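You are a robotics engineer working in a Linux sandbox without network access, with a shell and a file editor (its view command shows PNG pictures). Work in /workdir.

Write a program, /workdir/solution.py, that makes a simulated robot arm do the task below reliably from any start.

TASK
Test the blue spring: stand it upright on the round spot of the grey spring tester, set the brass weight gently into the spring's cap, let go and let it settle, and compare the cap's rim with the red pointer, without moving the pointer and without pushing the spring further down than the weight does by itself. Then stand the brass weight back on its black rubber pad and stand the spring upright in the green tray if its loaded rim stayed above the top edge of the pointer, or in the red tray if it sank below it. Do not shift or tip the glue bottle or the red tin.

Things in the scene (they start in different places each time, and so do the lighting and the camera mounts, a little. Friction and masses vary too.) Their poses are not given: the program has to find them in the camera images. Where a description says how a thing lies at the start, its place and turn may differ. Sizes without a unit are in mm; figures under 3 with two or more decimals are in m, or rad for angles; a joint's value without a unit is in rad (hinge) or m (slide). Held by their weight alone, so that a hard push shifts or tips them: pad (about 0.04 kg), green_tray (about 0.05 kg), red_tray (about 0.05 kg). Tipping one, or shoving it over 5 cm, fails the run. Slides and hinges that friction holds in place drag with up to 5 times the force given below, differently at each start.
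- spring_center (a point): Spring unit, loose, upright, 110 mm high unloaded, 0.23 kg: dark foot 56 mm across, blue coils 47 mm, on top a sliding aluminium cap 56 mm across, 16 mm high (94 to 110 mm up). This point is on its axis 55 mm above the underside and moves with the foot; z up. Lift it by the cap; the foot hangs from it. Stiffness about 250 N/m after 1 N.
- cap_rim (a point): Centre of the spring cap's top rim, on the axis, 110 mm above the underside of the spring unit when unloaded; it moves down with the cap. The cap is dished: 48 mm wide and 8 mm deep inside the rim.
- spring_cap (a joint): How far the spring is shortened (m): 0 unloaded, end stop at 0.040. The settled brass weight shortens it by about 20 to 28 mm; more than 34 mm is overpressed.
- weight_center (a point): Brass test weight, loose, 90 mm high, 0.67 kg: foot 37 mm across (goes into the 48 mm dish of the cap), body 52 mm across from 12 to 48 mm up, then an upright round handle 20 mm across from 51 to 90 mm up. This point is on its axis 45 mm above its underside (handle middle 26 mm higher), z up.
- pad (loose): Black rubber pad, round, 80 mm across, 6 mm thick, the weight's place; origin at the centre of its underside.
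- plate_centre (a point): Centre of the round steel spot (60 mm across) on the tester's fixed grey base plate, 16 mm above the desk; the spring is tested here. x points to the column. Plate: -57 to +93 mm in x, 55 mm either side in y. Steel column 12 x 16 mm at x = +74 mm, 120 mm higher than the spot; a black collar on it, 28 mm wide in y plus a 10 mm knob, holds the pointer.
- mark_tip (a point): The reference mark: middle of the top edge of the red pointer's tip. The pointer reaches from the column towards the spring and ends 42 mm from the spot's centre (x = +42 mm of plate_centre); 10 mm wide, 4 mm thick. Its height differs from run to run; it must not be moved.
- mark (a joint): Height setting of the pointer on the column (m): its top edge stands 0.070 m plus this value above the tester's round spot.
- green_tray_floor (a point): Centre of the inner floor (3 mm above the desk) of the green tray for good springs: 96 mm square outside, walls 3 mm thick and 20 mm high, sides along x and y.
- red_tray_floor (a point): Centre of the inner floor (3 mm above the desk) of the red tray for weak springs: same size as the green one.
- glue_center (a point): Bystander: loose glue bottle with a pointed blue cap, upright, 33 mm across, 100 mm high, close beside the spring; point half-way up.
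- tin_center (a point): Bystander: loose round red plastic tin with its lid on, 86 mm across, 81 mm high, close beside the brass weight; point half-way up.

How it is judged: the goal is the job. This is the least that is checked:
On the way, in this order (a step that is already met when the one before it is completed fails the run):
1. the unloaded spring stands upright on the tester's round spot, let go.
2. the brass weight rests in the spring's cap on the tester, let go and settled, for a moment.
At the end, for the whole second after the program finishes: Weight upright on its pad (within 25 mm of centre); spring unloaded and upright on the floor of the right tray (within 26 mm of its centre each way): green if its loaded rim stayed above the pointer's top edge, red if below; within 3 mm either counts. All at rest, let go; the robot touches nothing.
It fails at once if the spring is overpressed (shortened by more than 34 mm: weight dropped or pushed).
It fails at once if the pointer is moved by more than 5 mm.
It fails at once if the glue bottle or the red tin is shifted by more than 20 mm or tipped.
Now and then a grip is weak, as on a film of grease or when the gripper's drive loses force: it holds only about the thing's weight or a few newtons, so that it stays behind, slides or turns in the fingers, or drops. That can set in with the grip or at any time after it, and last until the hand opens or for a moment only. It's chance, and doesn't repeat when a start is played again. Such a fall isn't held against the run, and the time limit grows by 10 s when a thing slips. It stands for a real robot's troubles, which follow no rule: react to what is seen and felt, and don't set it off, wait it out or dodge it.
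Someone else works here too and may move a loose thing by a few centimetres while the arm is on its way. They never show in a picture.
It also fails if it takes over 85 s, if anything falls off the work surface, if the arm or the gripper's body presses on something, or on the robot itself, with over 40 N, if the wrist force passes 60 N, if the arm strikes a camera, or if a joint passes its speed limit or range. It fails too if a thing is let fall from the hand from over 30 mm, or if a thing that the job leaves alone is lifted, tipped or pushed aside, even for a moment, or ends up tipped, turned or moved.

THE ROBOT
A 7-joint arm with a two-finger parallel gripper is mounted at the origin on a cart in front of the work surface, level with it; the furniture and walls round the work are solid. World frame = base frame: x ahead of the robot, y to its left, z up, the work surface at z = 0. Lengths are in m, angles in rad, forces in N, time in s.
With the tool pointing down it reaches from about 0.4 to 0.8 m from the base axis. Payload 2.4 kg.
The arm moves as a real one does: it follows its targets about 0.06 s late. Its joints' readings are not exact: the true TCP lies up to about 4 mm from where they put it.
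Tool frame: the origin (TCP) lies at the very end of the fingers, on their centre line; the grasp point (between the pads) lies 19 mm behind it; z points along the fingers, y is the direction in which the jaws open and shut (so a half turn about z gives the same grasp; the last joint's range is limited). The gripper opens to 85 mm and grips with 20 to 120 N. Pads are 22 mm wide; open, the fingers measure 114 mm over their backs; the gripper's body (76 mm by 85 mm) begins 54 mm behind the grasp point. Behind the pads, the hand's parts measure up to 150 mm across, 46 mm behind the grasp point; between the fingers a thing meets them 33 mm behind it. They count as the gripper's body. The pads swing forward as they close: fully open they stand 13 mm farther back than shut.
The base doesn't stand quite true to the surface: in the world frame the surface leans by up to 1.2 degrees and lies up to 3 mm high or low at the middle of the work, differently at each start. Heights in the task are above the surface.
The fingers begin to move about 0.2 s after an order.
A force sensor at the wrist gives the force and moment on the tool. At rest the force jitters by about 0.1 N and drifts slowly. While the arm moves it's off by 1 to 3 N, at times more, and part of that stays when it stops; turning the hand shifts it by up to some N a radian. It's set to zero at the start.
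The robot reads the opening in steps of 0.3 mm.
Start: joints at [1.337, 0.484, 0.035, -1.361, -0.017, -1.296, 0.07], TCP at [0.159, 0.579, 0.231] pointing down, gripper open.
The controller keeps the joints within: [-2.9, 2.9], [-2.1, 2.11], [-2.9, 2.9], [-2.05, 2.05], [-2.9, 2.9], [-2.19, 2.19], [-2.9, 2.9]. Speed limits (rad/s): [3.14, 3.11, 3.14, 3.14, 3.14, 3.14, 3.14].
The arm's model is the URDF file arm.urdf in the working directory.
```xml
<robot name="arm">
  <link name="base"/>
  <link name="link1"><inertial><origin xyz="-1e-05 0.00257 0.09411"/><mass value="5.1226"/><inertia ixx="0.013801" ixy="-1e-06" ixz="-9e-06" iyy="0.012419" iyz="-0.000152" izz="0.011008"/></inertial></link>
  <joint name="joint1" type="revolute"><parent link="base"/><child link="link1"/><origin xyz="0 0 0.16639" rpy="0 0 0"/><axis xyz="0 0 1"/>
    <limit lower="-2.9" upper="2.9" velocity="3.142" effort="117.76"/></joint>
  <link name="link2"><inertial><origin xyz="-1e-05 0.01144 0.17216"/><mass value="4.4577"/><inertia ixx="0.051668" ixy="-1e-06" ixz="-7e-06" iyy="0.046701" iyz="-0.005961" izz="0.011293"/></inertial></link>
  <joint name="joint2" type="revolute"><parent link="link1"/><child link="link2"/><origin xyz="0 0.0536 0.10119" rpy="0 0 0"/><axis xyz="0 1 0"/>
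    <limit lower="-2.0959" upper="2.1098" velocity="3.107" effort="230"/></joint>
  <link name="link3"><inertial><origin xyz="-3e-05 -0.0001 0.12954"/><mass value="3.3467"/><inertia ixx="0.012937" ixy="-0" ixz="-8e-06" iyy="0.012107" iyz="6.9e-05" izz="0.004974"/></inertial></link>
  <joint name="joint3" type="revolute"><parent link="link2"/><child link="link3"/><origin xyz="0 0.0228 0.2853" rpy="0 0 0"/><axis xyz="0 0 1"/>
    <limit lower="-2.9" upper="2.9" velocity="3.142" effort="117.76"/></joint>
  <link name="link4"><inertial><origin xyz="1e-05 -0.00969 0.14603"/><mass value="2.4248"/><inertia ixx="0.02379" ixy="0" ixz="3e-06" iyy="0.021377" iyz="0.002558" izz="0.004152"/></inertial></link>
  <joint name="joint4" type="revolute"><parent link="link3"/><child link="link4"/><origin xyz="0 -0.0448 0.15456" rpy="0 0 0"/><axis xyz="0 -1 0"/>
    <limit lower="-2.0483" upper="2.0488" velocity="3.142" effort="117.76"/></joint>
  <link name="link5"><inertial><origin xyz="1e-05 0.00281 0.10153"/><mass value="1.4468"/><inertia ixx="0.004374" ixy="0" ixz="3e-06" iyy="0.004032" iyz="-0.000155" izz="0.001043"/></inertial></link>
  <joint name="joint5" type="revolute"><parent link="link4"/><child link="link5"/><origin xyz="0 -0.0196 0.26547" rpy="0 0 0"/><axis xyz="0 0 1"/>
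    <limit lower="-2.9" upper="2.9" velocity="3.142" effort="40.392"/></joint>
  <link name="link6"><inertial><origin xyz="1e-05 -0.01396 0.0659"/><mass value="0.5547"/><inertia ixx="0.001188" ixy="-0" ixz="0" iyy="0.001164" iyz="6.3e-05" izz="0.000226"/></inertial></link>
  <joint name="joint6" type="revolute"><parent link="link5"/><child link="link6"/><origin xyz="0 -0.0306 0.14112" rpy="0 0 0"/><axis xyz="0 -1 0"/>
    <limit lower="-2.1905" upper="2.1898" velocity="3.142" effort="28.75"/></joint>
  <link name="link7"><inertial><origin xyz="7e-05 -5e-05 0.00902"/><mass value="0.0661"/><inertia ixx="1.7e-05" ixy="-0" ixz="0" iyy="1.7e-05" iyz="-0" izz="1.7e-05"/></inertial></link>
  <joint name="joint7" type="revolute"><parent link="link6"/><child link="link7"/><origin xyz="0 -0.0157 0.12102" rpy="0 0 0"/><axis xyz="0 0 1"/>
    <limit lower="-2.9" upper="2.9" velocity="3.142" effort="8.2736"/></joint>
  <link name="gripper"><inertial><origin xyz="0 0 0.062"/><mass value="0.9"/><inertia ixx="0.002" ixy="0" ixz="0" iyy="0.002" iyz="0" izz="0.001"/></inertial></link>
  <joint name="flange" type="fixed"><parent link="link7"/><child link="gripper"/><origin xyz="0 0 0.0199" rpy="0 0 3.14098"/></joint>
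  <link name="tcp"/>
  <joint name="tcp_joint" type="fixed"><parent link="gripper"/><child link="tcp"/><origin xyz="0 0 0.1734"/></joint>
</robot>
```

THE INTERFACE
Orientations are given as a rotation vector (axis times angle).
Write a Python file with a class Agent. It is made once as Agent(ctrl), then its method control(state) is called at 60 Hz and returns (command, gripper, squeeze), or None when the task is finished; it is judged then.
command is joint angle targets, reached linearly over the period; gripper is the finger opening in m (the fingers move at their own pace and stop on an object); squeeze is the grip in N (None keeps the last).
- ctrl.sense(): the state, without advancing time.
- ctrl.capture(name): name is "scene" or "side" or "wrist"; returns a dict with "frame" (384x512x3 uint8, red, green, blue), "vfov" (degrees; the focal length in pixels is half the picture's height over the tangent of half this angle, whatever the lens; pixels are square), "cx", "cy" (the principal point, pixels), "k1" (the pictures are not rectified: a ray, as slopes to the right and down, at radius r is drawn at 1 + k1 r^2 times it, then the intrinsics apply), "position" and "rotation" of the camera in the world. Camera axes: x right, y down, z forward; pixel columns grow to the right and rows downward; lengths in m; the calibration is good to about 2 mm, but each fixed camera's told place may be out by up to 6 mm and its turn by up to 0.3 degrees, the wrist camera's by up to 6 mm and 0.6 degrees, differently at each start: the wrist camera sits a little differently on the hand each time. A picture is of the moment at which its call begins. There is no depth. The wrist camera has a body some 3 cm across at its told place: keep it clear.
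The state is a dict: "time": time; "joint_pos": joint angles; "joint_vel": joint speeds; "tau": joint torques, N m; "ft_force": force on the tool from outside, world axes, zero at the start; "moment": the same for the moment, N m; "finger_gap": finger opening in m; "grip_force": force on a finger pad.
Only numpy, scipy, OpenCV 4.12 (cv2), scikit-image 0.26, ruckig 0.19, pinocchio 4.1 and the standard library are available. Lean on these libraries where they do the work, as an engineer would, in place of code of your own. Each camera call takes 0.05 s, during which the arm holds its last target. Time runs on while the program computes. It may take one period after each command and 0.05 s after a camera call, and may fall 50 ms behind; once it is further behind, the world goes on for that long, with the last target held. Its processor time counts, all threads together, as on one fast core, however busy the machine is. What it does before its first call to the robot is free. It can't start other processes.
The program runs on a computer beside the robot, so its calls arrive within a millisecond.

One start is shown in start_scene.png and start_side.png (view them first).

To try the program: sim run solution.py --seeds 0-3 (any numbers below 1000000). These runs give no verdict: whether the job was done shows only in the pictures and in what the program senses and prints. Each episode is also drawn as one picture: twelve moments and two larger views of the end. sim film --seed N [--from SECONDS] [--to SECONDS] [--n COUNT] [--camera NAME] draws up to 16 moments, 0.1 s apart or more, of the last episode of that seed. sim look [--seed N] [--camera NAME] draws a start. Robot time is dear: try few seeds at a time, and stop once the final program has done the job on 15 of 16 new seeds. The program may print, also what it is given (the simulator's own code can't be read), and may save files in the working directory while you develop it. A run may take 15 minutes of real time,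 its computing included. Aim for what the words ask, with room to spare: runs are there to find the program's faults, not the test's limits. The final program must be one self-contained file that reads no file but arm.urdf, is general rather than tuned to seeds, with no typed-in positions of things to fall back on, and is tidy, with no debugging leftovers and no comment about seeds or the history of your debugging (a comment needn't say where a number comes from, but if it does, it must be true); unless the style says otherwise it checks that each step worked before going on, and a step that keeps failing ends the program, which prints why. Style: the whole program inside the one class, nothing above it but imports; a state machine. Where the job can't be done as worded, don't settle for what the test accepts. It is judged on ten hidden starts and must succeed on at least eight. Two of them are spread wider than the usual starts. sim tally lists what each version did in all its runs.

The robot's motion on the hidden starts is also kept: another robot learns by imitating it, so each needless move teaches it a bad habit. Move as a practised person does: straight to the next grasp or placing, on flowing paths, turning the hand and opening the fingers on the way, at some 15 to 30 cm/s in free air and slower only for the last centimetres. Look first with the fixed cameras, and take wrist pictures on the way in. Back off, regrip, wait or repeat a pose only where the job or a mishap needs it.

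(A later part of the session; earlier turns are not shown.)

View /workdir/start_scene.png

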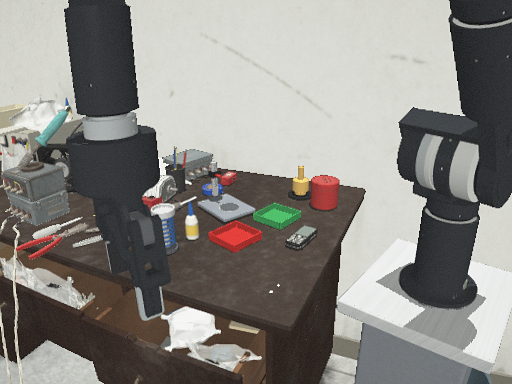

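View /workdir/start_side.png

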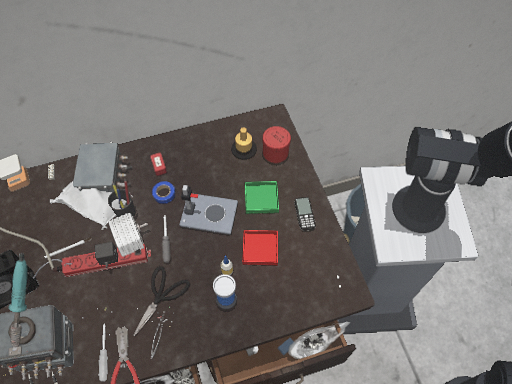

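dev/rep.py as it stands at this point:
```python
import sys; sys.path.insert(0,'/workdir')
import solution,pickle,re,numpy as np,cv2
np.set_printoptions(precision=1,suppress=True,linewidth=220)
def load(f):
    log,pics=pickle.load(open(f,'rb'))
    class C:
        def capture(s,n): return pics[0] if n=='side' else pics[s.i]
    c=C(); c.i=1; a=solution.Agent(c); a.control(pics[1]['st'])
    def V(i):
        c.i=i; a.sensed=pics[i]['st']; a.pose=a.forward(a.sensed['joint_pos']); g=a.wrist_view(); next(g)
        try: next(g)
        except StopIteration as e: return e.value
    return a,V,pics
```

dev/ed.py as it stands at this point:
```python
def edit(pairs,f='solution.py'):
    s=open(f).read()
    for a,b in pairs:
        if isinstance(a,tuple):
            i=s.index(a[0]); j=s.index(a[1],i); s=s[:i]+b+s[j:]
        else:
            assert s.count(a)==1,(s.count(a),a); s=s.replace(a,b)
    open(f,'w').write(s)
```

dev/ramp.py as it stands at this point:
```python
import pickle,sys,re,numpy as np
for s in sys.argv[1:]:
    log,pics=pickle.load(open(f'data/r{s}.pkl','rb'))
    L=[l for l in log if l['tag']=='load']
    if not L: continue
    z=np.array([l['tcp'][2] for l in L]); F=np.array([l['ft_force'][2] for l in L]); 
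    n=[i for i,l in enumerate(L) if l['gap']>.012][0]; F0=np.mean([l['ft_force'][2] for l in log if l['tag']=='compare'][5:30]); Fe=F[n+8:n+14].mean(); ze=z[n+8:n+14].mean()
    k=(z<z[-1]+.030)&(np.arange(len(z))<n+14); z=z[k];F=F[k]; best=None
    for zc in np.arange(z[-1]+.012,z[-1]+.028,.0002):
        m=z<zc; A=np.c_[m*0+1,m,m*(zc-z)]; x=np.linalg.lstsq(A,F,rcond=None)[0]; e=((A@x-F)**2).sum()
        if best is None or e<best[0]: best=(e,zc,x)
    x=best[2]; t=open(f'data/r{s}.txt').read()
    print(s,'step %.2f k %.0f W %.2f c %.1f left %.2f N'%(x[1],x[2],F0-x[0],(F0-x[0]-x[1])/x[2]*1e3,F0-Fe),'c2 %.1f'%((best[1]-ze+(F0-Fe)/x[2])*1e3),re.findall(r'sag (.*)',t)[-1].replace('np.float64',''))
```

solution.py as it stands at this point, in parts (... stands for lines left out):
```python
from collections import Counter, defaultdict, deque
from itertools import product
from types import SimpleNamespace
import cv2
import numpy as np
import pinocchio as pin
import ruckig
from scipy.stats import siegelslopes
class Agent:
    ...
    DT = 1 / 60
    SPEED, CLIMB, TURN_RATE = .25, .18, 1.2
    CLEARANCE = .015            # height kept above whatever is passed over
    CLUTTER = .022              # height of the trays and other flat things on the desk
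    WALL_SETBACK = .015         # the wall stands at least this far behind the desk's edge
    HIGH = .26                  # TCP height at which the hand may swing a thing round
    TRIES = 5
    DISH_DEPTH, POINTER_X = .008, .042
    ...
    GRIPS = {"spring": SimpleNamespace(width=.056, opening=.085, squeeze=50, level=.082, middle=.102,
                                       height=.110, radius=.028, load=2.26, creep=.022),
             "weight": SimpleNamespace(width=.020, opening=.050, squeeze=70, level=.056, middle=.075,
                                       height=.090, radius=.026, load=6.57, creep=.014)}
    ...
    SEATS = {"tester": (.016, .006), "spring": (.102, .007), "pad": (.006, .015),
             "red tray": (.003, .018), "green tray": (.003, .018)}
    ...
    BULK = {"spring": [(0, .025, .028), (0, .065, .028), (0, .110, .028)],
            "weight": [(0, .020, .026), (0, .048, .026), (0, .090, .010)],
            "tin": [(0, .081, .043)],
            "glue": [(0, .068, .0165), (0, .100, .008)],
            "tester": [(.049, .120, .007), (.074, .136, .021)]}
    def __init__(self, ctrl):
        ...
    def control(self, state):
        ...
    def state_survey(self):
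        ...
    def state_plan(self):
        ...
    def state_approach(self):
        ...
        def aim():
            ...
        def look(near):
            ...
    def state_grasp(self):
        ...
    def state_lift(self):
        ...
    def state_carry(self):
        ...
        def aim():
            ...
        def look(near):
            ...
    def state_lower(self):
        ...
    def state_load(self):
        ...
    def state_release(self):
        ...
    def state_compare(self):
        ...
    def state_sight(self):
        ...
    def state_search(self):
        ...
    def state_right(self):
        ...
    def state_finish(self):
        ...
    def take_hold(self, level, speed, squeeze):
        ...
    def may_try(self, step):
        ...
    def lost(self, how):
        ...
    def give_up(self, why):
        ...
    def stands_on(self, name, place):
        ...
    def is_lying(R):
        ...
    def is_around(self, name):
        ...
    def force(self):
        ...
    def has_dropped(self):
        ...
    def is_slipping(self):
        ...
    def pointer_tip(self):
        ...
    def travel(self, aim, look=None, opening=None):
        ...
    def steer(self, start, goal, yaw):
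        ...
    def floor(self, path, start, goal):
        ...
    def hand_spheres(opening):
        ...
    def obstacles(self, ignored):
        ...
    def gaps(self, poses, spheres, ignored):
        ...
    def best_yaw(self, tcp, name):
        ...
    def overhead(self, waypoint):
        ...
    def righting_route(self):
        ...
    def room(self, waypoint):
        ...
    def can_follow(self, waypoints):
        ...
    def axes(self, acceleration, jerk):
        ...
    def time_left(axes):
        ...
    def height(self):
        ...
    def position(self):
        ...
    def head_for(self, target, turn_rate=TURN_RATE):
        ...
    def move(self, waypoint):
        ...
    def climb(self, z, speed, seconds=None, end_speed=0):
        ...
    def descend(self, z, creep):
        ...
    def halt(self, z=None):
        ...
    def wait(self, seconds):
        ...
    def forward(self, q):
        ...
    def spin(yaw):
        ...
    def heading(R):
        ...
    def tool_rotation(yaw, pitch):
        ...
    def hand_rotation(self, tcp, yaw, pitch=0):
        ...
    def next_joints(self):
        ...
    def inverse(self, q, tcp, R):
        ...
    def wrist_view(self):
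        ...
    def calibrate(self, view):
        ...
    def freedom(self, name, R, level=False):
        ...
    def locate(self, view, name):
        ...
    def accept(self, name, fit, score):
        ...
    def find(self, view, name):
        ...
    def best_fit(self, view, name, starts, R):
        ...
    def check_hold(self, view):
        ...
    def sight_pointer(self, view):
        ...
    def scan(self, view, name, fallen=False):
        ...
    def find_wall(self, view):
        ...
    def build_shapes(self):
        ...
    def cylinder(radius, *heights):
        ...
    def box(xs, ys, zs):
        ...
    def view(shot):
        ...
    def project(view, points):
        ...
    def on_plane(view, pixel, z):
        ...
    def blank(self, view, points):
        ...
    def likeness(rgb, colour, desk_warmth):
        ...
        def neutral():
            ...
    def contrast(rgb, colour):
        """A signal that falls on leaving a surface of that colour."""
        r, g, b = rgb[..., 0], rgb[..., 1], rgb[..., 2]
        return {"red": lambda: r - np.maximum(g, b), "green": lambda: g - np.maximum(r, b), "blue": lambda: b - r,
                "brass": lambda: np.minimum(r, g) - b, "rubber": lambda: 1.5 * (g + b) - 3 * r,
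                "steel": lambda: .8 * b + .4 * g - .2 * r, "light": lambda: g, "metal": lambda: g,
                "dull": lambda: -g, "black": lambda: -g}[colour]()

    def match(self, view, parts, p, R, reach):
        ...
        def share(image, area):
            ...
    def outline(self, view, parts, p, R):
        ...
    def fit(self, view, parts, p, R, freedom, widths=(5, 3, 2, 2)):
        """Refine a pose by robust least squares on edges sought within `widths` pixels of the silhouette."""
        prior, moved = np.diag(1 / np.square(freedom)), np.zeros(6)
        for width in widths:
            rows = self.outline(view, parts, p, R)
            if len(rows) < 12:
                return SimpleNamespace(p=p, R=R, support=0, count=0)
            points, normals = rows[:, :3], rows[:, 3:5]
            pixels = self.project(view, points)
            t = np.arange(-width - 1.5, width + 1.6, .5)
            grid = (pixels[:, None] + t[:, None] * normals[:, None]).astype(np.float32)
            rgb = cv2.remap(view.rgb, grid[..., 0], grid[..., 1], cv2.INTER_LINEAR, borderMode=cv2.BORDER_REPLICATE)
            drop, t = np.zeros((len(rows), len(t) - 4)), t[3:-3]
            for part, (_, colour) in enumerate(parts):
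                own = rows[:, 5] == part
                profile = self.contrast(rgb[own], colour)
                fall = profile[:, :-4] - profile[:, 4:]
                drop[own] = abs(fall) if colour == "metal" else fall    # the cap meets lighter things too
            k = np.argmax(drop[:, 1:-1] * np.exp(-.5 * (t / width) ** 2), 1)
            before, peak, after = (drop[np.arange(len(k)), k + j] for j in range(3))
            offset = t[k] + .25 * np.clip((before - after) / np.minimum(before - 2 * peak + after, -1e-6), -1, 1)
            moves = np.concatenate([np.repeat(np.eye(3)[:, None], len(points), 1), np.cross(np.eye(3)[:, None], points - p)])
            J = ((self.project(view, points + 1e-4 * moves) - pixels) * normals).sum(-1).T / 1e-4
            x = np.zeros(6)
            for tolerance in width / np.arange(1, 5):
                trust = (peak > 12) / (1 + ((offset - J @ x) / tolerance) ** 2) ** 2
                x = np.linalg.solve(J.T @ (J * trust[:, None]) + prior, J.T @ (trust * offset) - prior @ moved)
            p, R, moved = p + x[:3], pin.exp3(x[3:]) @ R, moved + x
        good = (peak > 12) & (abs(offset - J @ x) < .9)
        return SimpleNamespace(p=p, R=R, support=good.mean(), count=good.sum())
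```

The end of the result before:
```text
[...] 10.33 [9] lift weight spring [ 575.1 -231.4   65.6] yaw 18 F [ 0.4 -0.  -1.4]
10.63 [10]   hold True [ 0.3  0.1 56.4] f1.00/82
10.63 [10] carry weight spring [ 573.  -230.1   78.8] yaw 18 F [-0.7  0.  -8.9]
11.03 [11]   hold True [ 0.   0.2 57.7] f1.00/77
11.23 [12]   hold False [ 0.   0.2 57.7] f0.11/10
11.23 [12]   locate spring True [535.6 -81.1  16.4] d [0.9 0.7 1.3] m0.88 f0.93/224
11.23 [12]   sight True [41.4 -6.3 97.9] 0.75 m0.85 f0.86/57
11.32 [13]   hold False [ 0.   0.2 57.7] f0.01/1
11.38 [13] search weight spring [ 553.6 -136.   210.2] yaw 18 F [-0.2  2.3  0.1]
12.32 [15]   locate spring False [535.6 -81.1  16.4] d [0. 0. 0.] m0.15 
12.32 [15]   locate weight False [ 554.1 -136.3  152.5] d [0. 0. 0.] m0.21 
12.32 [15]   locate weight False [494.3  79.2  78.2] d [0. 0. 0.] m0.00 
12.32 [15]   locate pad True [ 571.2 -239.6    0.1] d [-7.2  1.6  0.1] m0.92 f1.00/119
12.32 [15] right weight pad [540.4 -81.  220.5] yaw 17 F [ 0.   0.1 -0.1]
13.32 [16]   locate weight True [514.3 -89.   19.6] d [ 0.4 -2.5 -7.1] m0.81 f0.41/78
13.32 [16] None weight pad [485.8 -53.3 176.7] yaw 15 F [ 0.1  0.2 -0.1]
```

```bash
cd /workdir && sed -n '/^2[1-9]\./,$p' data/r1.txt; python dev/plot.py data/r1.pkl 22 34; echo; sed -n '/^1[2-9]\./,$p' data/r11.txt | head -50
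```

View /workdir/pics/g.png

```text
22.06 [19]   locate spring False [559.4 -88.2  14.2] d [0. 0. 0.] m0.44 
22.06 [19]   locate glue True [ 620.1 -271.6   -0. ] d [0.8 8.2 0. ] m0.76 
22.43 [20]   locate spring True [558.1 -89.1  12.7] d [-1.3 -0.9 -1.5] m0.80 f0.85/205
22.59 [20] grasp spring green tray [560.8 -89.  142.3] yaw 37 F [1.  0.2 0.2]
23.44 [20] lift spring green tray [558.2 -89.1  94.5] yaw 37 F [-0.3  0.1  0.3]
23.74 [21]   hold False [-0.  -0.  81.7] f0.16/31
24.21 [22]   hold False [-0.  -0.  81.7] f0.21/41
24.21 [22] search spring green tray [558.6 -89.  155. ] yaw 37 F [-0.1 -0.  -2.2]
25.52 [24]   locate spring False [558.8 -89.1  73.3] d [0. 0. 0.] m0.42 
25.52 [24]   locate weight True [584.1 218.4   2.1] d [-1.6  1.4  0.8] m0.49 f1.00/31
25.52 [24]   locate pad True [583.9 217.   -2.9] d [-1.6  0.1  0.4] m0.46 f0.95/54
25.52 [24] approach spring green tray [558.3 -89.1 220.7] yaw 37 F [ 0.1  0.1 -0.4]
26.48 [25]   locate spring True [557.5 -94.6   2.7] d [-5.4 15.3  5.8] m0.75 f0.51/122
26.96 [26]   locate spring True [561.1 -92.4  11.8] d [3.5 2.2 9.1] m0.81 f0.82/198
27.21 [27]   locate spring True [561.4 -92.5  12.1] d [ 0.4 -0.   0.4] m0.80 f0.83/199
27.21 [27] grasp spring green tray [557.8 -93.9 131. ] yaw 34 F [ 0.   0.2 -0.4]
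28.06 [27] lift spring green tray [561.2 -92.3  93.6] yaw 34 F [-0.2  0.6  0.5]
28.36 [28]   hold True [-2.5 -1.3 88.3] f0.17/33
28.82 [29]   hold True [-2.4 -1.2 88.2] f0.18/38
28.82 [29] lower spring green tray [562.  -92.5 154.4] yaw 34 F [ 0.2  0.2 -2.4]
30.56 [29] release spring green tray [561.5 -92.5  92.7] yaw 34 F [0.3 0.2 0.6]
30.94 [30]   locate spring True [561.6 -92.4  12.1] d [2.7 0.5 7.5] m0.83 f0.84/201
30.94 [30] grasp spring green tray [561.6 -92.4  92.7] yaw 34 F [-0.  0. -0.]
31.48 [30] lift spring green tray [561.4 -92.5  92.7] yaw 34 F [ 0.  -0.   0.7]
31.77 [31]   hold True [-2.1 -1.1 87.3] f0.19/37
32.24 [32]   hold True [-2.2 -1.2 87.4] f0.18/40
32.24 [32] lower spring green tray [561.7 -92.5 153.1] yaw 34 F [-0.5 -0.4 -2.3]
33.84 [32] release spring green tray [561.5 -92.5  92.3] yaw 34 F [ 0.  -0.5  0.6]
34.23 [33]   locate spring True [561.5 -92.   12.2] d [2.5 0.7 7.3] m0.82 f0.83/200
34.23 [33] grasp spring green tray [561.5 -92.4  92.3] yaw 34 F [-0.  0.  0.]
34.76 [33] lift spring green tray [561.5 -92.4  92.3] yaw 34 F [-0.1 -0.   0.6]
35.06 [34]   hold True [-2.  -1.  86.6] f0.16/32
35.52 [35]   hold True [-2.  -1.1 86.7] f0.18/37
35.52 [35] lower spring green tray [561.7 -92.3 152.6] yaw 34 F [-0.  -0.1 -2. ]
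37.24 [35] release spring green tray [561.6 -92.5  91.6] yaw 34 F [-0.1  0.1  0.7]
37.62 [36]   locate spring True [561.6 -92.   12.2] d [2.3 0.7 7.3] m0.82 f0.82/198
37.62 [36] grasp spring green tray [561.5 -92.5  91.5] yaw 34 F [ 0. -0. -0.]
38.16 [36] lift spring green tray [561.5 -92.5  91.6] yaw 34 F [-0.   0.   0.6]
38.46 [37]   hold True [-1.9 -0.9 85.7] f0.20/37
38.92 [38]   hold True [-2.  -1.  85.9] f0.18/35
38.92 [38] lower spring green tray [561.6 -92.2 151.9] yaw 34 F [-0.2 -0.1 -2.5]
40.56 [38] release spring green tray [561.5 -92.6  90.9] yaw 34 F [-0.2 -0.   0.6]
40.94 [39]   locate spring True [561.5 -92.1  12.1] d [2.2 0.8 7.1] m0.82 f0.83/199
40.94 [39] None spring green tray [561.5 -92.6  90.9] yaw 34 F [ 0. -0.  0.]

12.26 [16]   locate weight True [ 532.6 -303.5    7.6] d [-0.9 -0.9 -2. ] m0.92 f0.99/126
12.41 [16] grasp weight spring [ 533.8 -303.6  115.5] yaw -1 F [-0.1 -0.3  0.4]
13.29 [16] lift weight spring [ 532.8 -302.9   63.2] yaw -1 F [-0.8  2.   0.7]
13.97 [16] search weight spring [ 533.2 -304.   124.5] yaw -1 F [0.2 0.2 0.1]
15.43 [18]   locate spring True [561.4 -89.2  10.4] d [ 0.3 -0.  -1.5] m0.75 f0.86/130
15.43 [18]   locate weight False [ 533.2 -304.1   68.9] d [0. 0. 0.] m0.65 f0.29/29
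15.43 [18]   locate weight False [561.4 -89.2  88.4] d [0. 0. 0.] m0.00 
15.43 [18]   locate pad False [ 542.8 -310.    -0. ] d [0. 0. 0.] m0.29 
15.43 [18] approach weight spring [ 532.8 -303.6  220.7] yaw -1 F [0.  0.1 0. ]
16.23 [19]   locate weight True [ 532.3 -304.     4.7] d [ 0.4  0.6 -0.7] m0.93 f1.00/124
16.23 [19] grasp weight spring [ 531.2 -305.   126.6] yaw -1 F [0.4 0.  0.8]
17.18 [19] lift weight spring [ 532.  -303.2   59.9] yaw -1 F [-1.1 -0.   0.6]
17.48 [20]   hold True [ 0.2  0.3 55.5] f0.99/79
17.48 [20] carry weight spring [ 530.3 -302.2   73.3] yaw -1 F [-0.6 -0.1 -7.7]
18.32 [21]   hold True [ 0.1  0.2 55.7] f0.99/79
18.32 [21]   locate spring True [563.8 -90.2  18.1] d [ 2.4 -0.9  7.6] m0.84 f0.57/137
18.32 [21]   sight True [40.3 -8.8 89.5] 0.65 m0.70 f0.90/64
18.69 [22]   hold True [-0.7  0.4 56.6] f0.89/71
18.69 [22]   locate spring False [563.8 -90.2  18.1] d [0. 0. 0.] m0.66 f0.52/69
18.79 [22] load weight spring [561.9 -91.4 200.4] yaw -1 F [ 0.2  1.3 -5.9]
21.27 [22] release weight spring [564.6 -89.8 149.7] yaw -0 F [ 0.4  0.1 -0.5]
21.64 [23]   locate weight True [564.2 -89.9  90.1] d [ 0.3  0.3 -3. ] m0.88 f0.99/135
21.64 [23] compare weight pad [564.5 -89.8 149.8] yaw -0 F [-0.1  0.  -0. ]
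22.51 [24]   locate weight True [564.1 -89.9  90.1] d [-0.  -0.1 -0. ] m0.91 f0.99/142
22.51 [24]   sight True [40.3 -8.6 89.6] 0.64 m0.75 f0.99/91
22.51 [24] grasp weight pad [564.4 -89.7 149.6] yaw -0 F [ 0.   0.1 -0.2]
23.02 [24] lift weight pad [564.6 -89.7 149.8] yaw -0 F [-0.1 -0.1 -0.1]
23.32 [25]   hold True [-0.6  0.5 60.2] f0.95/76
23.32 [25] carry weight pad [562.8 -89.5 162.4] yaw -0 F [ 1.1 -0.2 -7.1]
24.26 [26]   hold True [ 0.2  0.5 59.9] f1.00/80
24.26 [26]   locate pad True [ 532.4 -306.2   -3.8] d [-10.4   3.8  -3.8] m0.92 f0.97/86
25.74 [27]   hold True [ 0.2  0.4 59.6] f0.97/78
25.74 [27]   locate pad True [ 530.8 -302.4   -2.7] d [-1.6  3.8  1.1] m0.73 f1.00/79
25.89 [28]   hold True [ 0.4  0.4 59.5] f1.00/80
25.89 [28]   locate pad True [ 530.7 -302.2   -2.9] d [-0.1  0.2 -0.2] m0.72 f0.99/78
25.89 [28] lower weight pad [ 533.7 -304.3   97.7] yaw -1 F [ 0.3  0.2 -6.6]
26.98 [28] release weight pad [ 530.6 -302.    63.6] yaw -1 F [-1.6  2.3  6.3]
27.36 [29]   locate weight True [ 530.7 -302.3    4.3] d [-0.3  0.1  0.2] m0.94 f1.00/129
27.36 [29] approach spring green tray [ 530.4 -302.1   62.9] yaw -1 F [-0.1  0.  -0.1]
28.26 [30]   locate spring True [564.6 -91.4  18.5] d [ 0.8 -1.3  0.4] m0.85 f0.60/131
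28.26 [30]   locate glue False [507.3 226.   -0. ] d [0. 0. 0.] m0.00 
28.62 [31]   locate spring True [562.9 -88.5  14.9] d [-1.7  2.9 -3.5] m0.81 f0.55/132
28.88 [31] grasp spring green tray [564.8 -91.6 142.8] yaw -0 F [ 0.  -0.2  0.2]
29.77 [31] lift spring green tray [562.5 -88.4  96.2] yaw -0 F [-0.1  0.1  0.6]
30.07 [32]   hold True [-2.  -0.2 85.8] f0.29/62
30.07 [32] carry spring green tray [561.4 -87.5 110.5] yaw -0 F [-0.3 -0.1 -3.1]
30.46 [33]   hold True [-2.  -0.2 85.7] f0.36/77
30.46 [33]   locate green tray False [458.6 -24.6   0. ] d [0. 0. 0.] m0.30 
30.82 [34]   hold True [-1.8 -0.2 85.5] f0.84/141
30.82 [34]   locate green tray True [447.3 -23.5  -2.3] d [-11.3   1.1  -2.3] m0.65 f1.00/76
```

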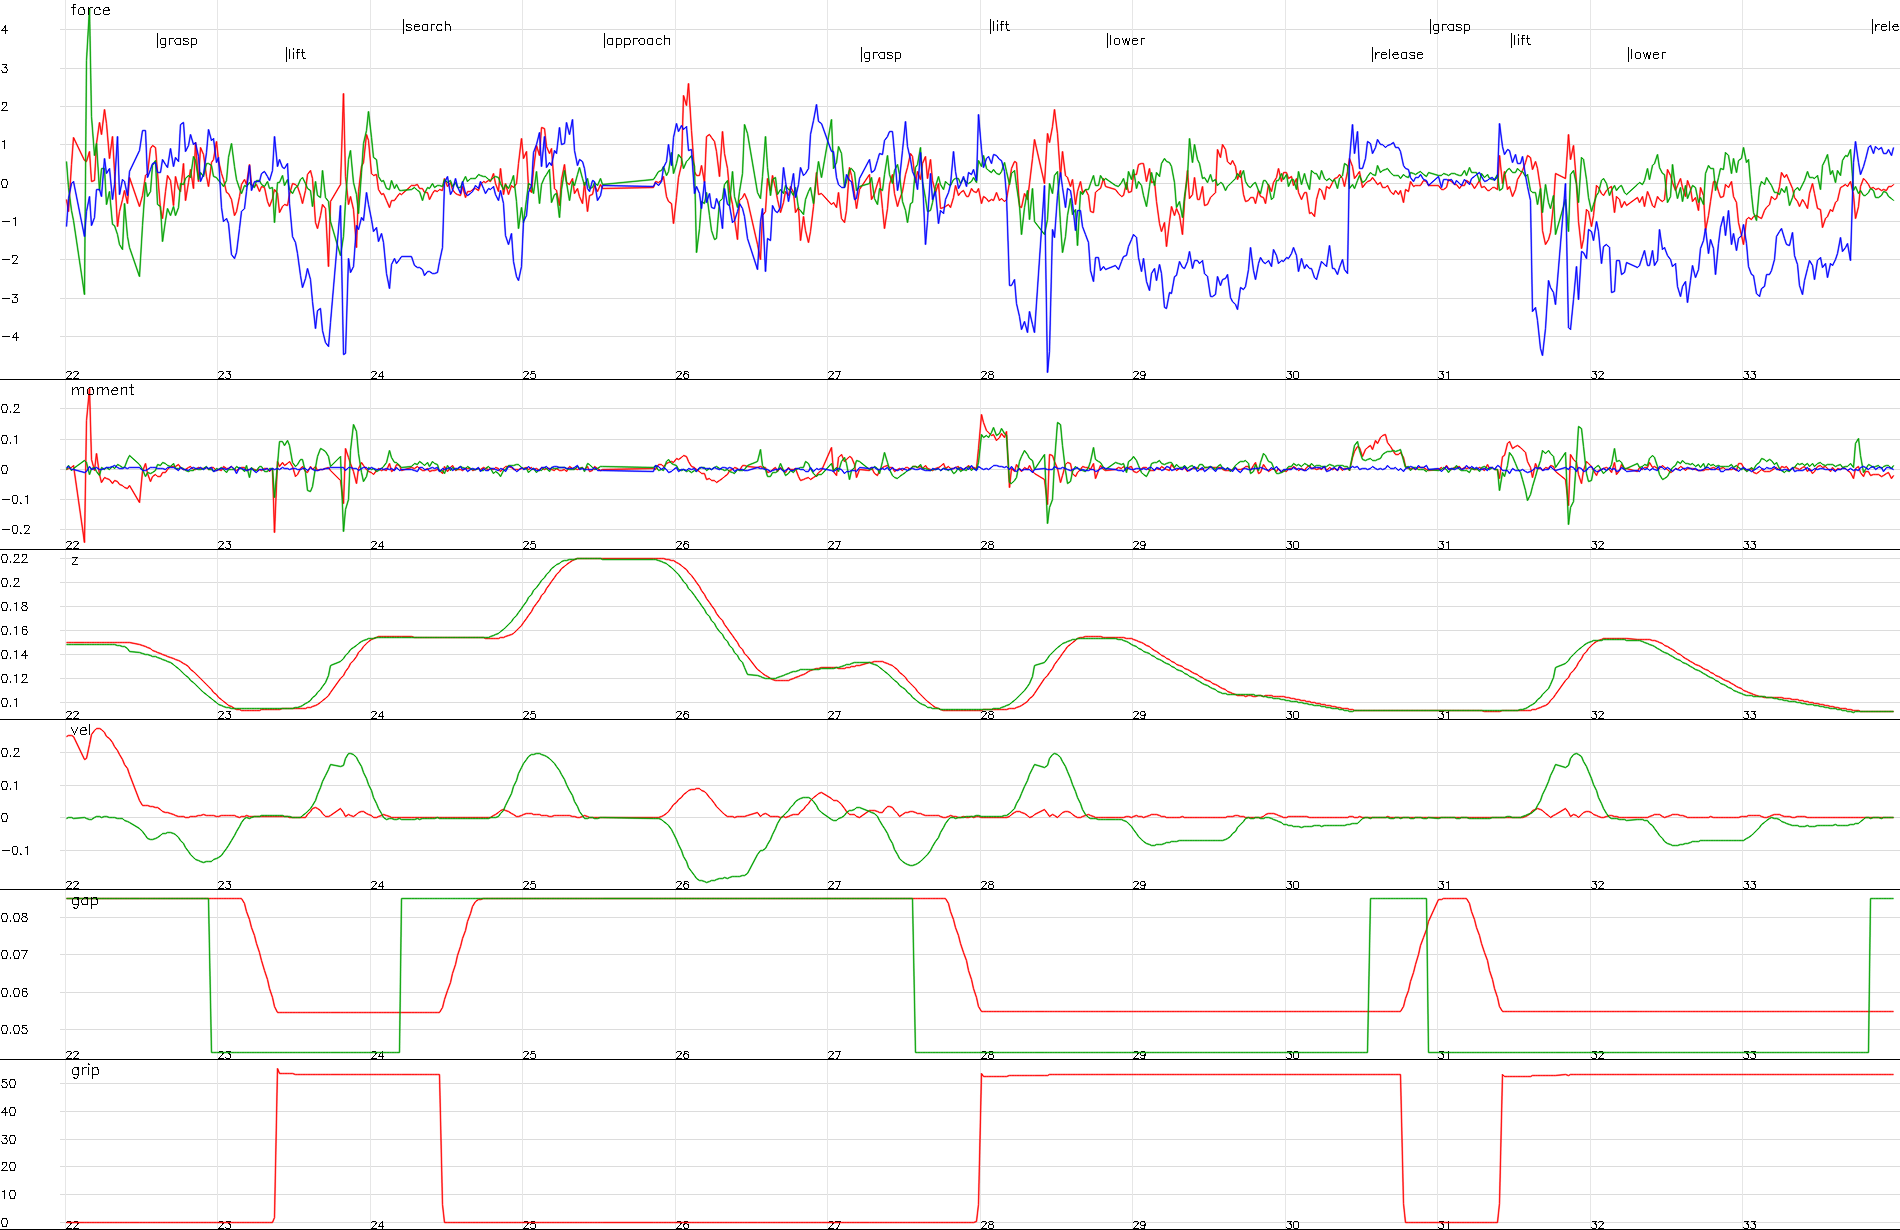

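```bash
cd /workdir && cat > dev/t10.py <<'E'
import sys; sys.path.insert(0,'/workdir/dev')
from rep import *
tiles=[]
for s,i,h in ((1,4,82),(1,21,82),(1,29,82),(11,32,82),(11,34,82),(0,21,82)):
    a,V,pics=load(f'data/r{s}.pkl'); v=V(i); R=a.pose.rotation@np.diag([1.,-1,-1]); p=a.pose.act(np.array([0,0,h*1e-3]))
    im=pics[i]['frame'][:,:,::-1].copy(); z=3; c=a.project(v,p+R@[0,0,.1]).astype(int); im=cv2.resize(im,None,fx=z,fy=z,interpolation=cv2.INTER_CUBIC)
    rows=a.outline(v,a.edges['spring'],p,R)
    for q in a.project(v,rows[::3,:3]): cv2.circle(im,tuple(np.round((q+.5)*z-.5).astype(int)),1,(0,0,255),-1)
    im=cv2.copyMakeBorder(im,400,400,400,400,0); tiles.append(im[c[1]*z+400-300:c[1]*z+400+260,c[0]*z+400-300:c[0]*z+400+300])
cv2.imwrite('pics/m.png',np.vstack([np.hstack(tiles[:3]),np.hstack(tiles[3:])]))
E
python dev/t10.py
```

View /workdir/pics/m.png

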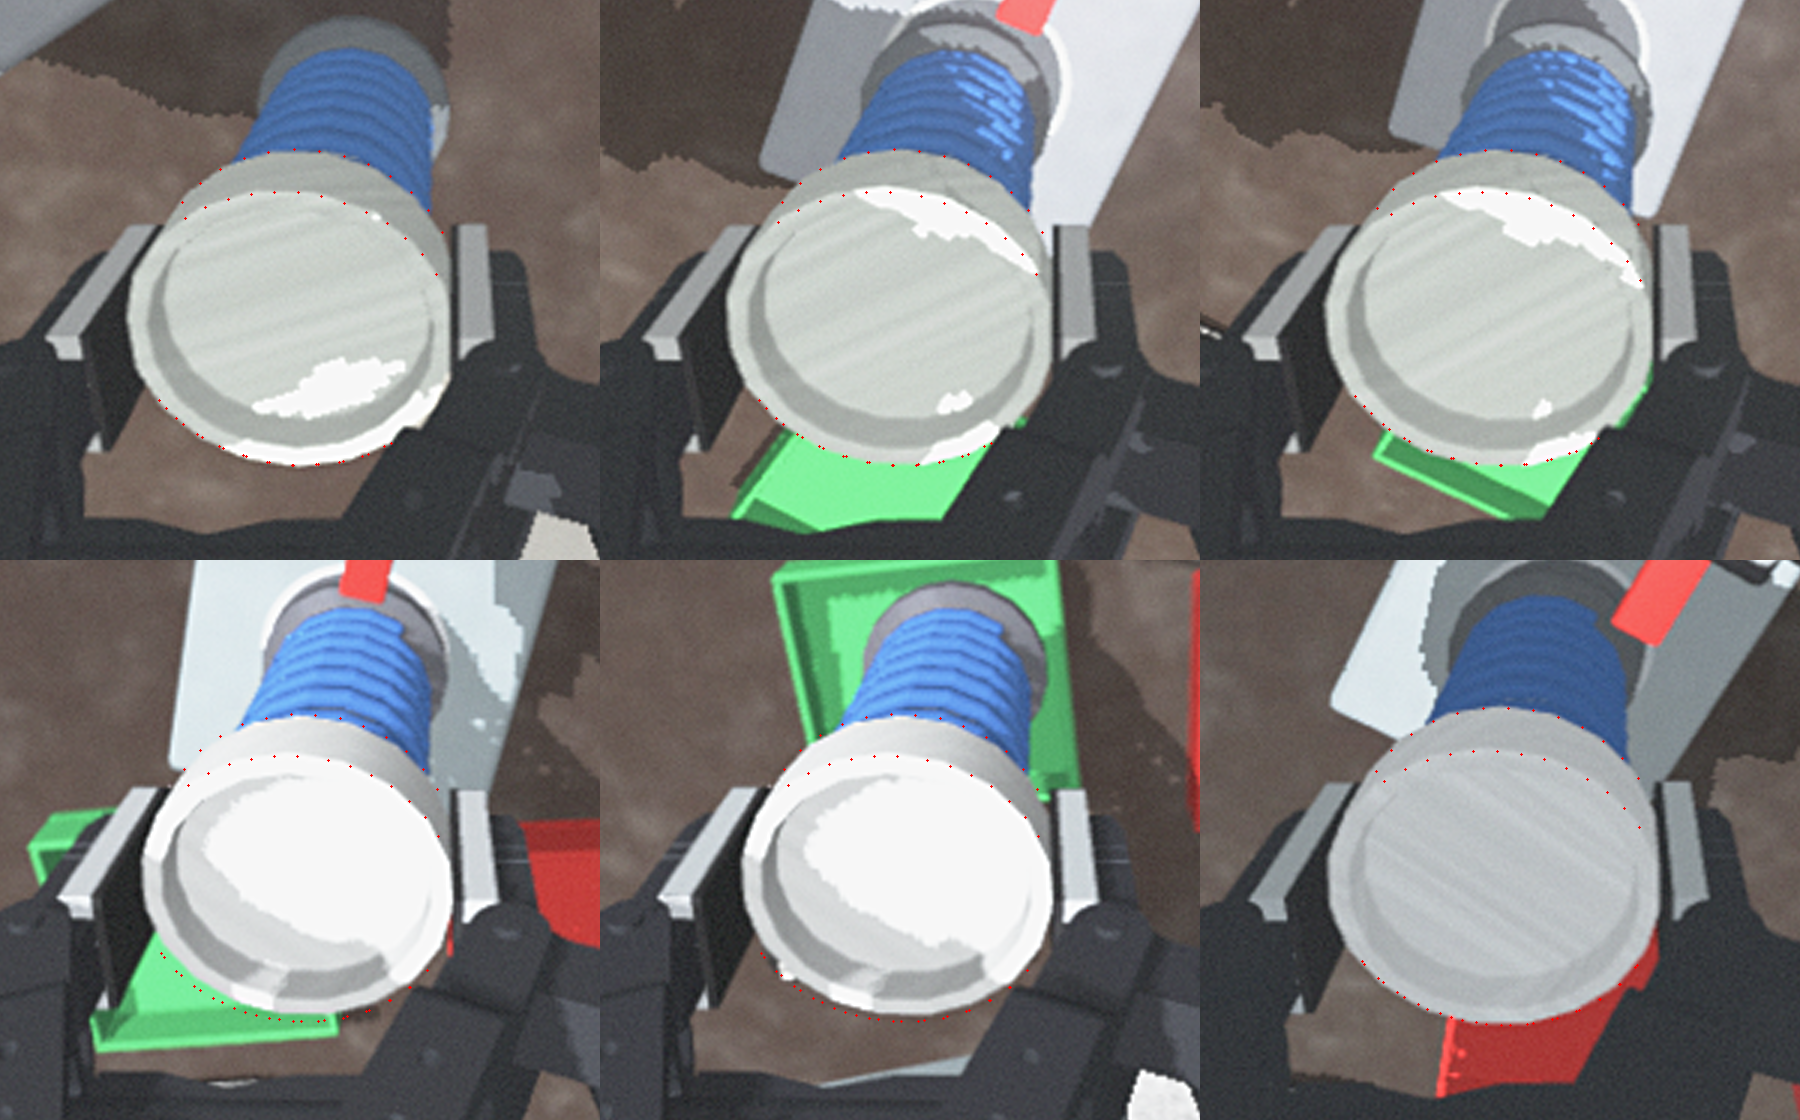

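```bash
cd /workdir && cp solution.py dev/sol_old.py && python - <<'E'
import sys; sys.path.insert(0,'dev')
from ed import edit
edit([("""                profile = self.contrast(rgb[own], colour)
                fall = profile[:, :-4] - profile[:, 4:]
                drop[own] = abs(fall) if colour == "metal" else fall    # the cap meets lighter things too
""","""                if colour == "metal":       # the cap meets things of any colour and brightness
                    drop[own] = abs(rgb[own, :-4] - rgb[own, 4:]).max(2)
                else:
                    profile = self.contrast(rgb[own], colour)
                    drop[own] = profile[:, :-4] - profile[:, 4:]
"""),(""""light": lambda: g, "metal": lambda: g,
                "dull\"""",""""light": lambda: g,
                "dull\"""")])
E
cat > dev/t11.py <<'E'
import sys,re; sys.path.insert(0,'/workdir/dev')
from rep import *
import sol_old,types
def variants(a):
    cyl=a.cylinder; cap=a.edges['spring']
    return {'old':(types.MethodType(sol_old.Agent.fit,a),cap),'rgb':(a.fit,cap),'coil':(a.fit,cap+[(cyl(.0235,.012,.094),'blue')])}
tiles=[]
for s in map(int,sys.argv[1:]):
    a,V,pics=load(f'data/r{s}.pkl'); a.contrast=sol_old.Agent.contrast; vs=variants(a); del vs['coil']
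    for l in open(f'data/r{s}.txt'):
        m=re.match(r'\S+ \[(\d+)\]\s+(locate spring|hold) (\w+) \[([^\]]*)\]',l)
        if not m: continue
        i=int(m[1]); p=np.array(m[4].split(),float)/1e3
        if pics[i]['name']!='wrist' or pics[i]['tag'] in('search','right'): continue
        if m[2]=='hold' and p[2]<.075: continue
        v=V(i); out='%d %2d %-9s %-6s'%(s,i,pics[i]['tag'],m[2][:6])
        for k,(f,e) in vs.items():
            a.fit=f; a.edges['spring']=e
            if m[2]=='hold': a.thing='spring'; a.hang=np.array([0,0,.082]); fr=v.free.copy(); R=a.pose.rotation@np.diag([1.,-1,-1]); r=a.best_fit(v,'spring',[a.pose.act(a.hang+[0,0,d]) for d in (0,-.004,.005,.01,.016)],R); q=a.pose.actInv(r.p)
            else:
                ray=(v.p-p)/(v.p-p)[2]; r=a.best_fit(v,'spring',[p+ray*d for d in (0,.007,-.007)],np.eye(3)); q=r.p
            out+=' | %s %.2f %s'%(k,r.support,q*1e3)
        print(out)
E
python dev/t11.py 1 11 2 16
```

```text
1  2 approach  locate | old 0.92 [ 624.4 -198.1   -4.2] | rgb 0.95 [ 624.4 -198.2   -4.4]
1  3 approach  locate | old 1.00 [ 624.4 -198.7   -4.4] | rgb 0.99 [ 624.4 -198.7   -4.5]
1  4 lift      hold   | old 0.96 [ 0.1 -0.2 81.9] | rgb 0.95 [ 0.  -0.2 82. ]
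1  5 carry     hold   | old 0.91 [-0.  -0.3 82.1] | rgb 0.93 [-0.  -0.3 82.1]
1  6 carry     hold   | old 0.77 [ 0.5  0.3 81.7] | rgb 0.85 [ 0.2 -0.1 81.9]
1  7 release   locate | old 0.84 [558.  -89.1  12.3] | rgb 0.87 [558.  -89.1  12.4]
1 11 carry     locate | old 0.85 [559.5 -88.   14.6] | rgb 0.87 [559.4 -88.1  14.4]
1 12 carry     locate | old 0.56 [557.1 -90.2   7.2] | rgb 0.52 [558.4 -89.   13.5]
1 19 approach  locate | old 0.85 [557.9 -89.9  10.7] | rgb 0.85 [558.9 -88.7  13.1]
1 20 approach  locate | old 0.85 [558.1 -89.1  12.7] | rgb 0.85 [558.1 -89.1  12.7]
1 21 lift      hold   | old 0.70 [-2.6 -1.2 88.7] | rgb 0.80 [ 1.1  0.3 81.1]
1 22 lift      hold   | old 0.70 [-2.8 -1.5 89.1] | rgb 0.78 [ 1.2  0.4 80.9]
1 25 approach  locate | old 0.84 [561.1 -92.4  11.8] | rgb 0.84 [561.1 -92.4  11.8]
1 26 approach  locate | old 0.84 [561.2 -92.4  12. ] | rgb 0.85 [561.2 -92.4  12. ]
1 27 approach  locate | old 0.83 [561.3 -92.5  11.9] | rgb 0.82 [561.2 -92.5  11.9]
1 28 lift      hold   | old 0.72 [-2.5 -1.3 88.3] | rgb 0.80 [ 1.3  0.4 80.5]
1 29 lift      hold   | old 0.72 [-2.4 -1.2 88.2] | rgb 0.80 [ 1.2  0.4 80.5]
1 30 release   locate | old 0.83 [561.6 -92.4  12.1] | rgb 0.86 [561.7 -92.4  12.3]
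1 31 lift      hold   | old 0.73 [-2.1 -1.1 87.3] | rgb 0.79 [ 1.   0.2 80.2]
1 32 lift      hold   | old 0.74 [-2.2 -1.2 87.4] | rgb 0.77 [ 1.5  0.5 79.6]
1 33 release   locate | old 0.83 [561.5 -92.   12.2] | rgb 0.86 [561.6 -92.   12.3]
1 34 lift      hold   | old 0.74 [-2.  -1.1 86.7] | rgb 0.80 [ 0.5 -0.2 80.3]
1 35 lift      hold   | old 0.71 [-1.9 -0.9 86.5] | rgb 0.79 [ 1.5  0.4 79.2]
1 36 release   locate | old 0.83 [561.5 -92.   12.1] | rgb 0.87 [561.6 -92.   12.3]
1 37 lift      hold   | old 0.75 [-1.9 -1.  85.8] | rgb 0.80 [ 0.5 -0.2 79.5]
1 38 lift      hold   | old 0.74 [-2.  -1.  85.9] | rgb 0.78 [ 1.3  0.3 78.6]
1 39 release   locate | old 0.82 [561.5 -92.1  12.2] | rgb 0.87 [561.6 -92.1  12.3]
11  2 approach  locate | old 0.78 [429.2 234.2  -6.1] | rgb 0.74 [429.1 238.3  -0.8]
11  3 approach  locate | old 0.85 [429.2 237.6  -3.3] | rgb 0.85 [428.9 237.4  -3.8]
11  4 lift      hold   | old 0.92 [-2.1 -0.1 86.1] | rgb 0.96 [-2.1 -0.1 86.2]
11  5 carry     hold   | old 0.94 [-2.  -0.1 85.4] | rgb 0.95 [-2.1 -0.2 85.5]
11  6 carry     hold   | old 0.19 [ 1.3  2.5 85.1] | rgb 0.22 [-0.3 -0.5 82.3]
11  9 approach  locate | old 0.89 [460.  147.3  -4.1] | rgb 0.91 [459.9 147.4  -4.3]
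11 10 approach  locate | old 0.84 [459.  147.9  -4.8] | rgb 0.85 [458.9 147.9  -4.9]
11 11 lift      hold   | old 0.90 [-1.3 -0.1 83.8] | rgb 0.90 [-1.3 -0.1 83.9]
11 12 carry     hold   | old 0.71 [-1.4 -0.1 83.9] | rgb 0.83 [-1.4 -0.1 84. ]
11 13 carry     hold   | old 0.84 [-1.2 -0.1 83.8] | rgb 0.89 [-1.3 -0.1 83.9]
11 14 release   locate | old 0.85 [561.1 -89.2  12. ] | rgb 0.90 [561.1 -89.2  11.9]
11 21 carry     locate | old 0.63 [564.5 -91.7  20.4] | rgb 0.85 [564.2 -90.8  18.6]
11 22 carry     locate | old 0.32 [563.  -89.8  18.6] | rgb 0.48 [563.3 -88.9  17.2]
11 30 approach  locate | old 0.66 [564.5 -91.3  18.3] | rgb 0.72 [564.3 -90.   16.6]
11 31 approach  locate | old 0.57 [555.6 -88.7   0.3] | rgb 0.77 [562.8 -88.4  14.4]
11 32 lift      hold   | old 0.80 [-2.  -0.2 85.8] | rgb 0.90 [-1.9 -0.2 85.7]
11 33 carry     hold   | old 0.80 [-2.  -0.2 85.7] | rgb 0.84 [-1.9 -0.2 85.7]
11 34 carry     hold   | old 0.84 [-1.7 -0.2 85.4] | rgb 0.86 [-1.8 -0.2 85.5]
11 35 carry     hold   | old 0.91 [-1.7 -0.2 85.5] | rgb 0.91 [-1.9 -0.2 85.6]
11 36 release   locate | old 0.72 [447.9 -24.2  -1.8] | rgb 0.86 [447.8 -24.1  -2.3]
2  2 approach  locate | old 0.87 [ 638.6 -298.5   -6.7] | rgb 0.84 [ 638.7 -297.7   -6. ]
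2  3 approach  locate | old 0.99 [ 638.3 -298.4   -9. ] | rgb 0.99 [ 638.3 -298.5   -9. ]
2  4 lift      hold   | old 0.92 [ 0.1 -0.5 80.6] | rgb 0.96 [ 0.  -0.5 80.7]
2  5 carry     hold   | old 0.93 [-0.1 -0.6 80.7] | rgb 0.93 [-0.1 -0.6 80.7]
2  6 carry     hold   | old 0.91 [-0.2 -0.6 80.9] | rgb 0.95 [-0.2 -0.6 80.9]
2  7 release   locate | old 0.91 [ 511.7 -115.6   11.2] | rgb 0.90 [ 511.7 -115.6   11.2]
2 11 carry     locate | old 0.88 [ 512.5 -117.6   12.4] | rgb 0.89 [ 512.4 -117.8   12.1]
2 12 carry     locate | old 0.54 [ 512.7 -116.6   13. ] | rgb 0.56 [ 512.6 -116.7   12.5]
2 19 approach  locate | old 0.89 [ 512.1 -117.6   12. ] | rgb 0.94 [ 512.1 -117.6   12.1]
2 20 approach  locate | old 0.90 [ 512.3 -116.5   11.4] | rgb 0.93 [ 512.3 -116.5   11.4]
2 21 lift      hold   | old 0.85 [-0.2 -0.3 82.1] | rgb 0.90 [-0.3 -0.3 82.2]
2 22 carry     hold   | old 0.93 [-0.3 -0.4 82.2] | rgb 0.93 [-0.2 -0.4 82.2]
2 23 carry     hold   | old 0.95 [-0.4 -0.4 82.3] | rgb 0.95 [-0.4 -0.4 82.3]
2 24 release   locate | old 0.95 [568.5 180.8   2.6] | rgb 0.95 [568.5 180.8   2.6]
16  2 approach  locate | old 0.94 [625.4 335.1  -3.2] | rgb 0.96 [625.4 335.1  -3.2]
16  3 approach  locate | old 0.96 [625.1 335.4  -3.8] | rgb 0.96 [625.1 335.4  -3.7]
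16  4 lift      hold   | old 0.93 [ 0.  -0.1 81.2] | rgb 0.93 [ 0.1 -0.1 81.2]
16  5 carry     hold   | old 0.89 [ 0.2 -0.1 81.1] | rgb 0.89 [ 0.2 -0.1 81. ]
16  6 carry     hold   | old 0.86 [ 0.2 -0.  81. ] | rgb 0.86 [ 0.2 -0.1 81. ]
16  7 release   locate | old 0.91 [595.1  13.8  15.6] | rgb 0.92 [595.1  13.8  15.6]
```

```bash
cd /workdir && python - <<'E'
import pickle,numpy as np
np.set_printoptions(precision=1,suppress=True,linewidth=200)
for s,t0,t1 in ((12,4.8,7.0),(11,23.9,26)):
    log,p=pickle.load(open(f'data/r{s}.pkl','rb'))
    for l in log[::6]:
        if t0<l['time']<t1: print(s,'%.2f'%l['time'],l['tag'],l['cmd']*[1e3,1e3,1e3,57.3])
E
```

```text
12 4.88 carry [577.6  78.7 151.   35.3]
12 4.98 carry [572.8  54.3 151.   33.7]
12 5.08 carry [568.   30.1 151.   32.1]
12 5.18 carry [563.2   5.9 151.   30.4]
12 5.33 carry [556.  -30.1 151.3  28. ]
12 5.43 carry [551.9 -50.6 156.3  26.7]
12 5.53 carry [549.1 -63.3 169.7  25.7]
12 5.63 carry [547.6 -67.8 187.4  25.2]
12 5.73 carry [547.3 -68.2 204.5  25.1]
12 5.83 carry [547.2 -68.3 215.2  25.1]
12 5.93 carry [545.1 -70.5 218.   24.4]
12 6.03 carry [541.2 -74.8 217.9  22.6]
12 6.13 carry [537.3 -79.1 214.1  20.8]
12 6.23 carry [534.7 -81.8 202.1  20. ]
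12 6.33 carry [534.6 -81.9 184.6  20. ]
12 6.43 carry [534.6 -81.9 166.6  20. ]
12 6.53 carry [534.6 -81.9 148.6  20. ]
12 6.63 carry [534.6 -81.9 130.1  20. ]
12 6.78 lower [535.3 -81.6 118.9  20. ]
12 6.88 lower [535.3 -81.6 112.   20. ]
12 6.98 lower [535.3 -81.6 105.9  20. ]
11 23.91 carry [ 556.8 -154.3  207.2   17.3]
11 24.01 carry [ 555.1 -177.3  206.6   24.2]
11 24.11 carry [ 553.4 -200.4  202.4   31.1]
11 24.21 carry [ 551.7 -223.5  189.9   38. ]
11 24.36 carry [ 549.5 -257.2  163.9   48.1]
11 24.46 carry [ 548.3 -274.4  151.7   53.5]
11 24.56 carry [ 547.2 -283.3  146.2   56.7]
11 24.66 carry [ 546.  -286.3  142.3   57.6]
11 24.76 carry [ 544.9 -287.9  138.3   56.3]
11 24.86 carry [ 543.7 -289.6  134.3   52.6]
11 24.96 carry [ 542.6 -291.2  130.4   46.9]
11 25.06 carry [ 541.4 -292.8  126.5   40.1]
11 25.16 carry [ 540.3 -294.4  122.5   33.3]
11 25.26 carry [ 539.1 -296.1  118.5   26.4]
11 25.36 carry [ 538.  -297.7  114.6   19.5]
11 25.46 carry [ 536.8 -299.3  110.6   12.6]
11 25.56 carry [ 535.6 -301.   106.6    6.3]
11 25.66 carry [ 534.5 -302.6  102.6    1.7]
11 25.81 carry [ 532.8 -304.8   97.    -1.1]
11 25.96 lower [ 530.9 -302.5   95.6   -1. ]
```

```bash
cd /workdir && python - <<'E'
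import re,numpy as np
np.set_printoptions(precision=0,suppress=True,linewidth=200)
for s in range(0,17):
    d={}
    try: L=open(f'data/r{s}.txt').read()
    except: continue
    for m in re.finditer(r'locate ([a-z ]+) True \[[^\]]*\] d \[([^\]]*)\]',L):
        d.setdefault(m[1],np.array(m[2].split(),float)[:2])
    print(s,*[f'{k} {v}' for k,v in d.items()])
E
```

```text
0 spring [ 0. -3.] glue [ 0. -2.] tester [ 1. -3.] weight [ 3. -1.] tin [ 1. -4.] pad [-2. -2.] red tray [ 2. -3.]
1 spring [1. 5.] tester [-2.  4.] weight [-4.  5.] tin [-8.  3.] pad [-5. -1.] glue [1. 8.]
2 spring [ -8. -12.] glue [ -6. -10.] tester [-10.  -9.] weight [-10.  -5.] tin [-15.  -3.] pad [-10.  -3.] red tray [-12.  -4.]
3 spring [-5.  3.] tester [-4.  7.] weight [-3. 12.] tin [-0.  7.] pad [-4. 12.] green tray [-16.  26.]
4 spring [-2.  3.] glue [-4.  2.] tester [-3.  2.] weight [-4.  5.] pad [-7.  8.] red tray [-2.  3.]
5 glue [-2.  1.] spring [-2. -3.] tester [-3.  2.] weight [-4.  5.] tin [-5.  5.] pad [-8. 12.] green tray [-2.  1.]
6 spring [-6. -2.] glue [-5. -0.] tester [-6. -1.] weight [-3.  4.] tin [-9. -1.] pad [-2.  2.] red tray [-6. -1.]
7 spring [-3.  1.] glue [-4.  0.] tester [-4. -1.] weight [-2.  5.] tin [-3.  0.] pad [-4.  9.] green tray [-2. -1.]
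8 spring [-0. 10.] glue [-1.  7.] tester [-0. 10.] weight [ 2. 19.] tin [ 1. 12.] pad [ 4. 18.] red tray [ 0. 12.]
9 spring [-1. -9.] glue [-2. -5.] tester [ -3. -10.] weight [-2. -7.] tin [ -5. -10.]
10 spring [-1. -7.] glue [-0. -3.] tester [-2. -6.] weight [-4. -3.] tin [-8.  0.] pad [-2. -7.] red tray [-2. -6.]
11 spring [-7. -2.] glue [-7. -1.] weight [-11.   5.] tester [-10.  -0.] pad [-10.   4.] green tray [-11.   1.]
12 spring [-3. -0.] glue [-3.  2.] tester [-4.  4.] weight [-3. 10.] pad [-7.  2.]
13 spring [2. 2.] glue [2. 4.] tester [4. 3.] weight [4. 6.]
14 spring [-6.  3.] glue [-6.  2.] tester [-7.  4.] weight [-6.  4.] tin [-7.  5.]
15 spring [ 4. -6.] glue [ 1. -4.]
16 spring [-7.  5.] tester [-8.  7.] weight [-6. 16.] tin [-10.  11.]
```

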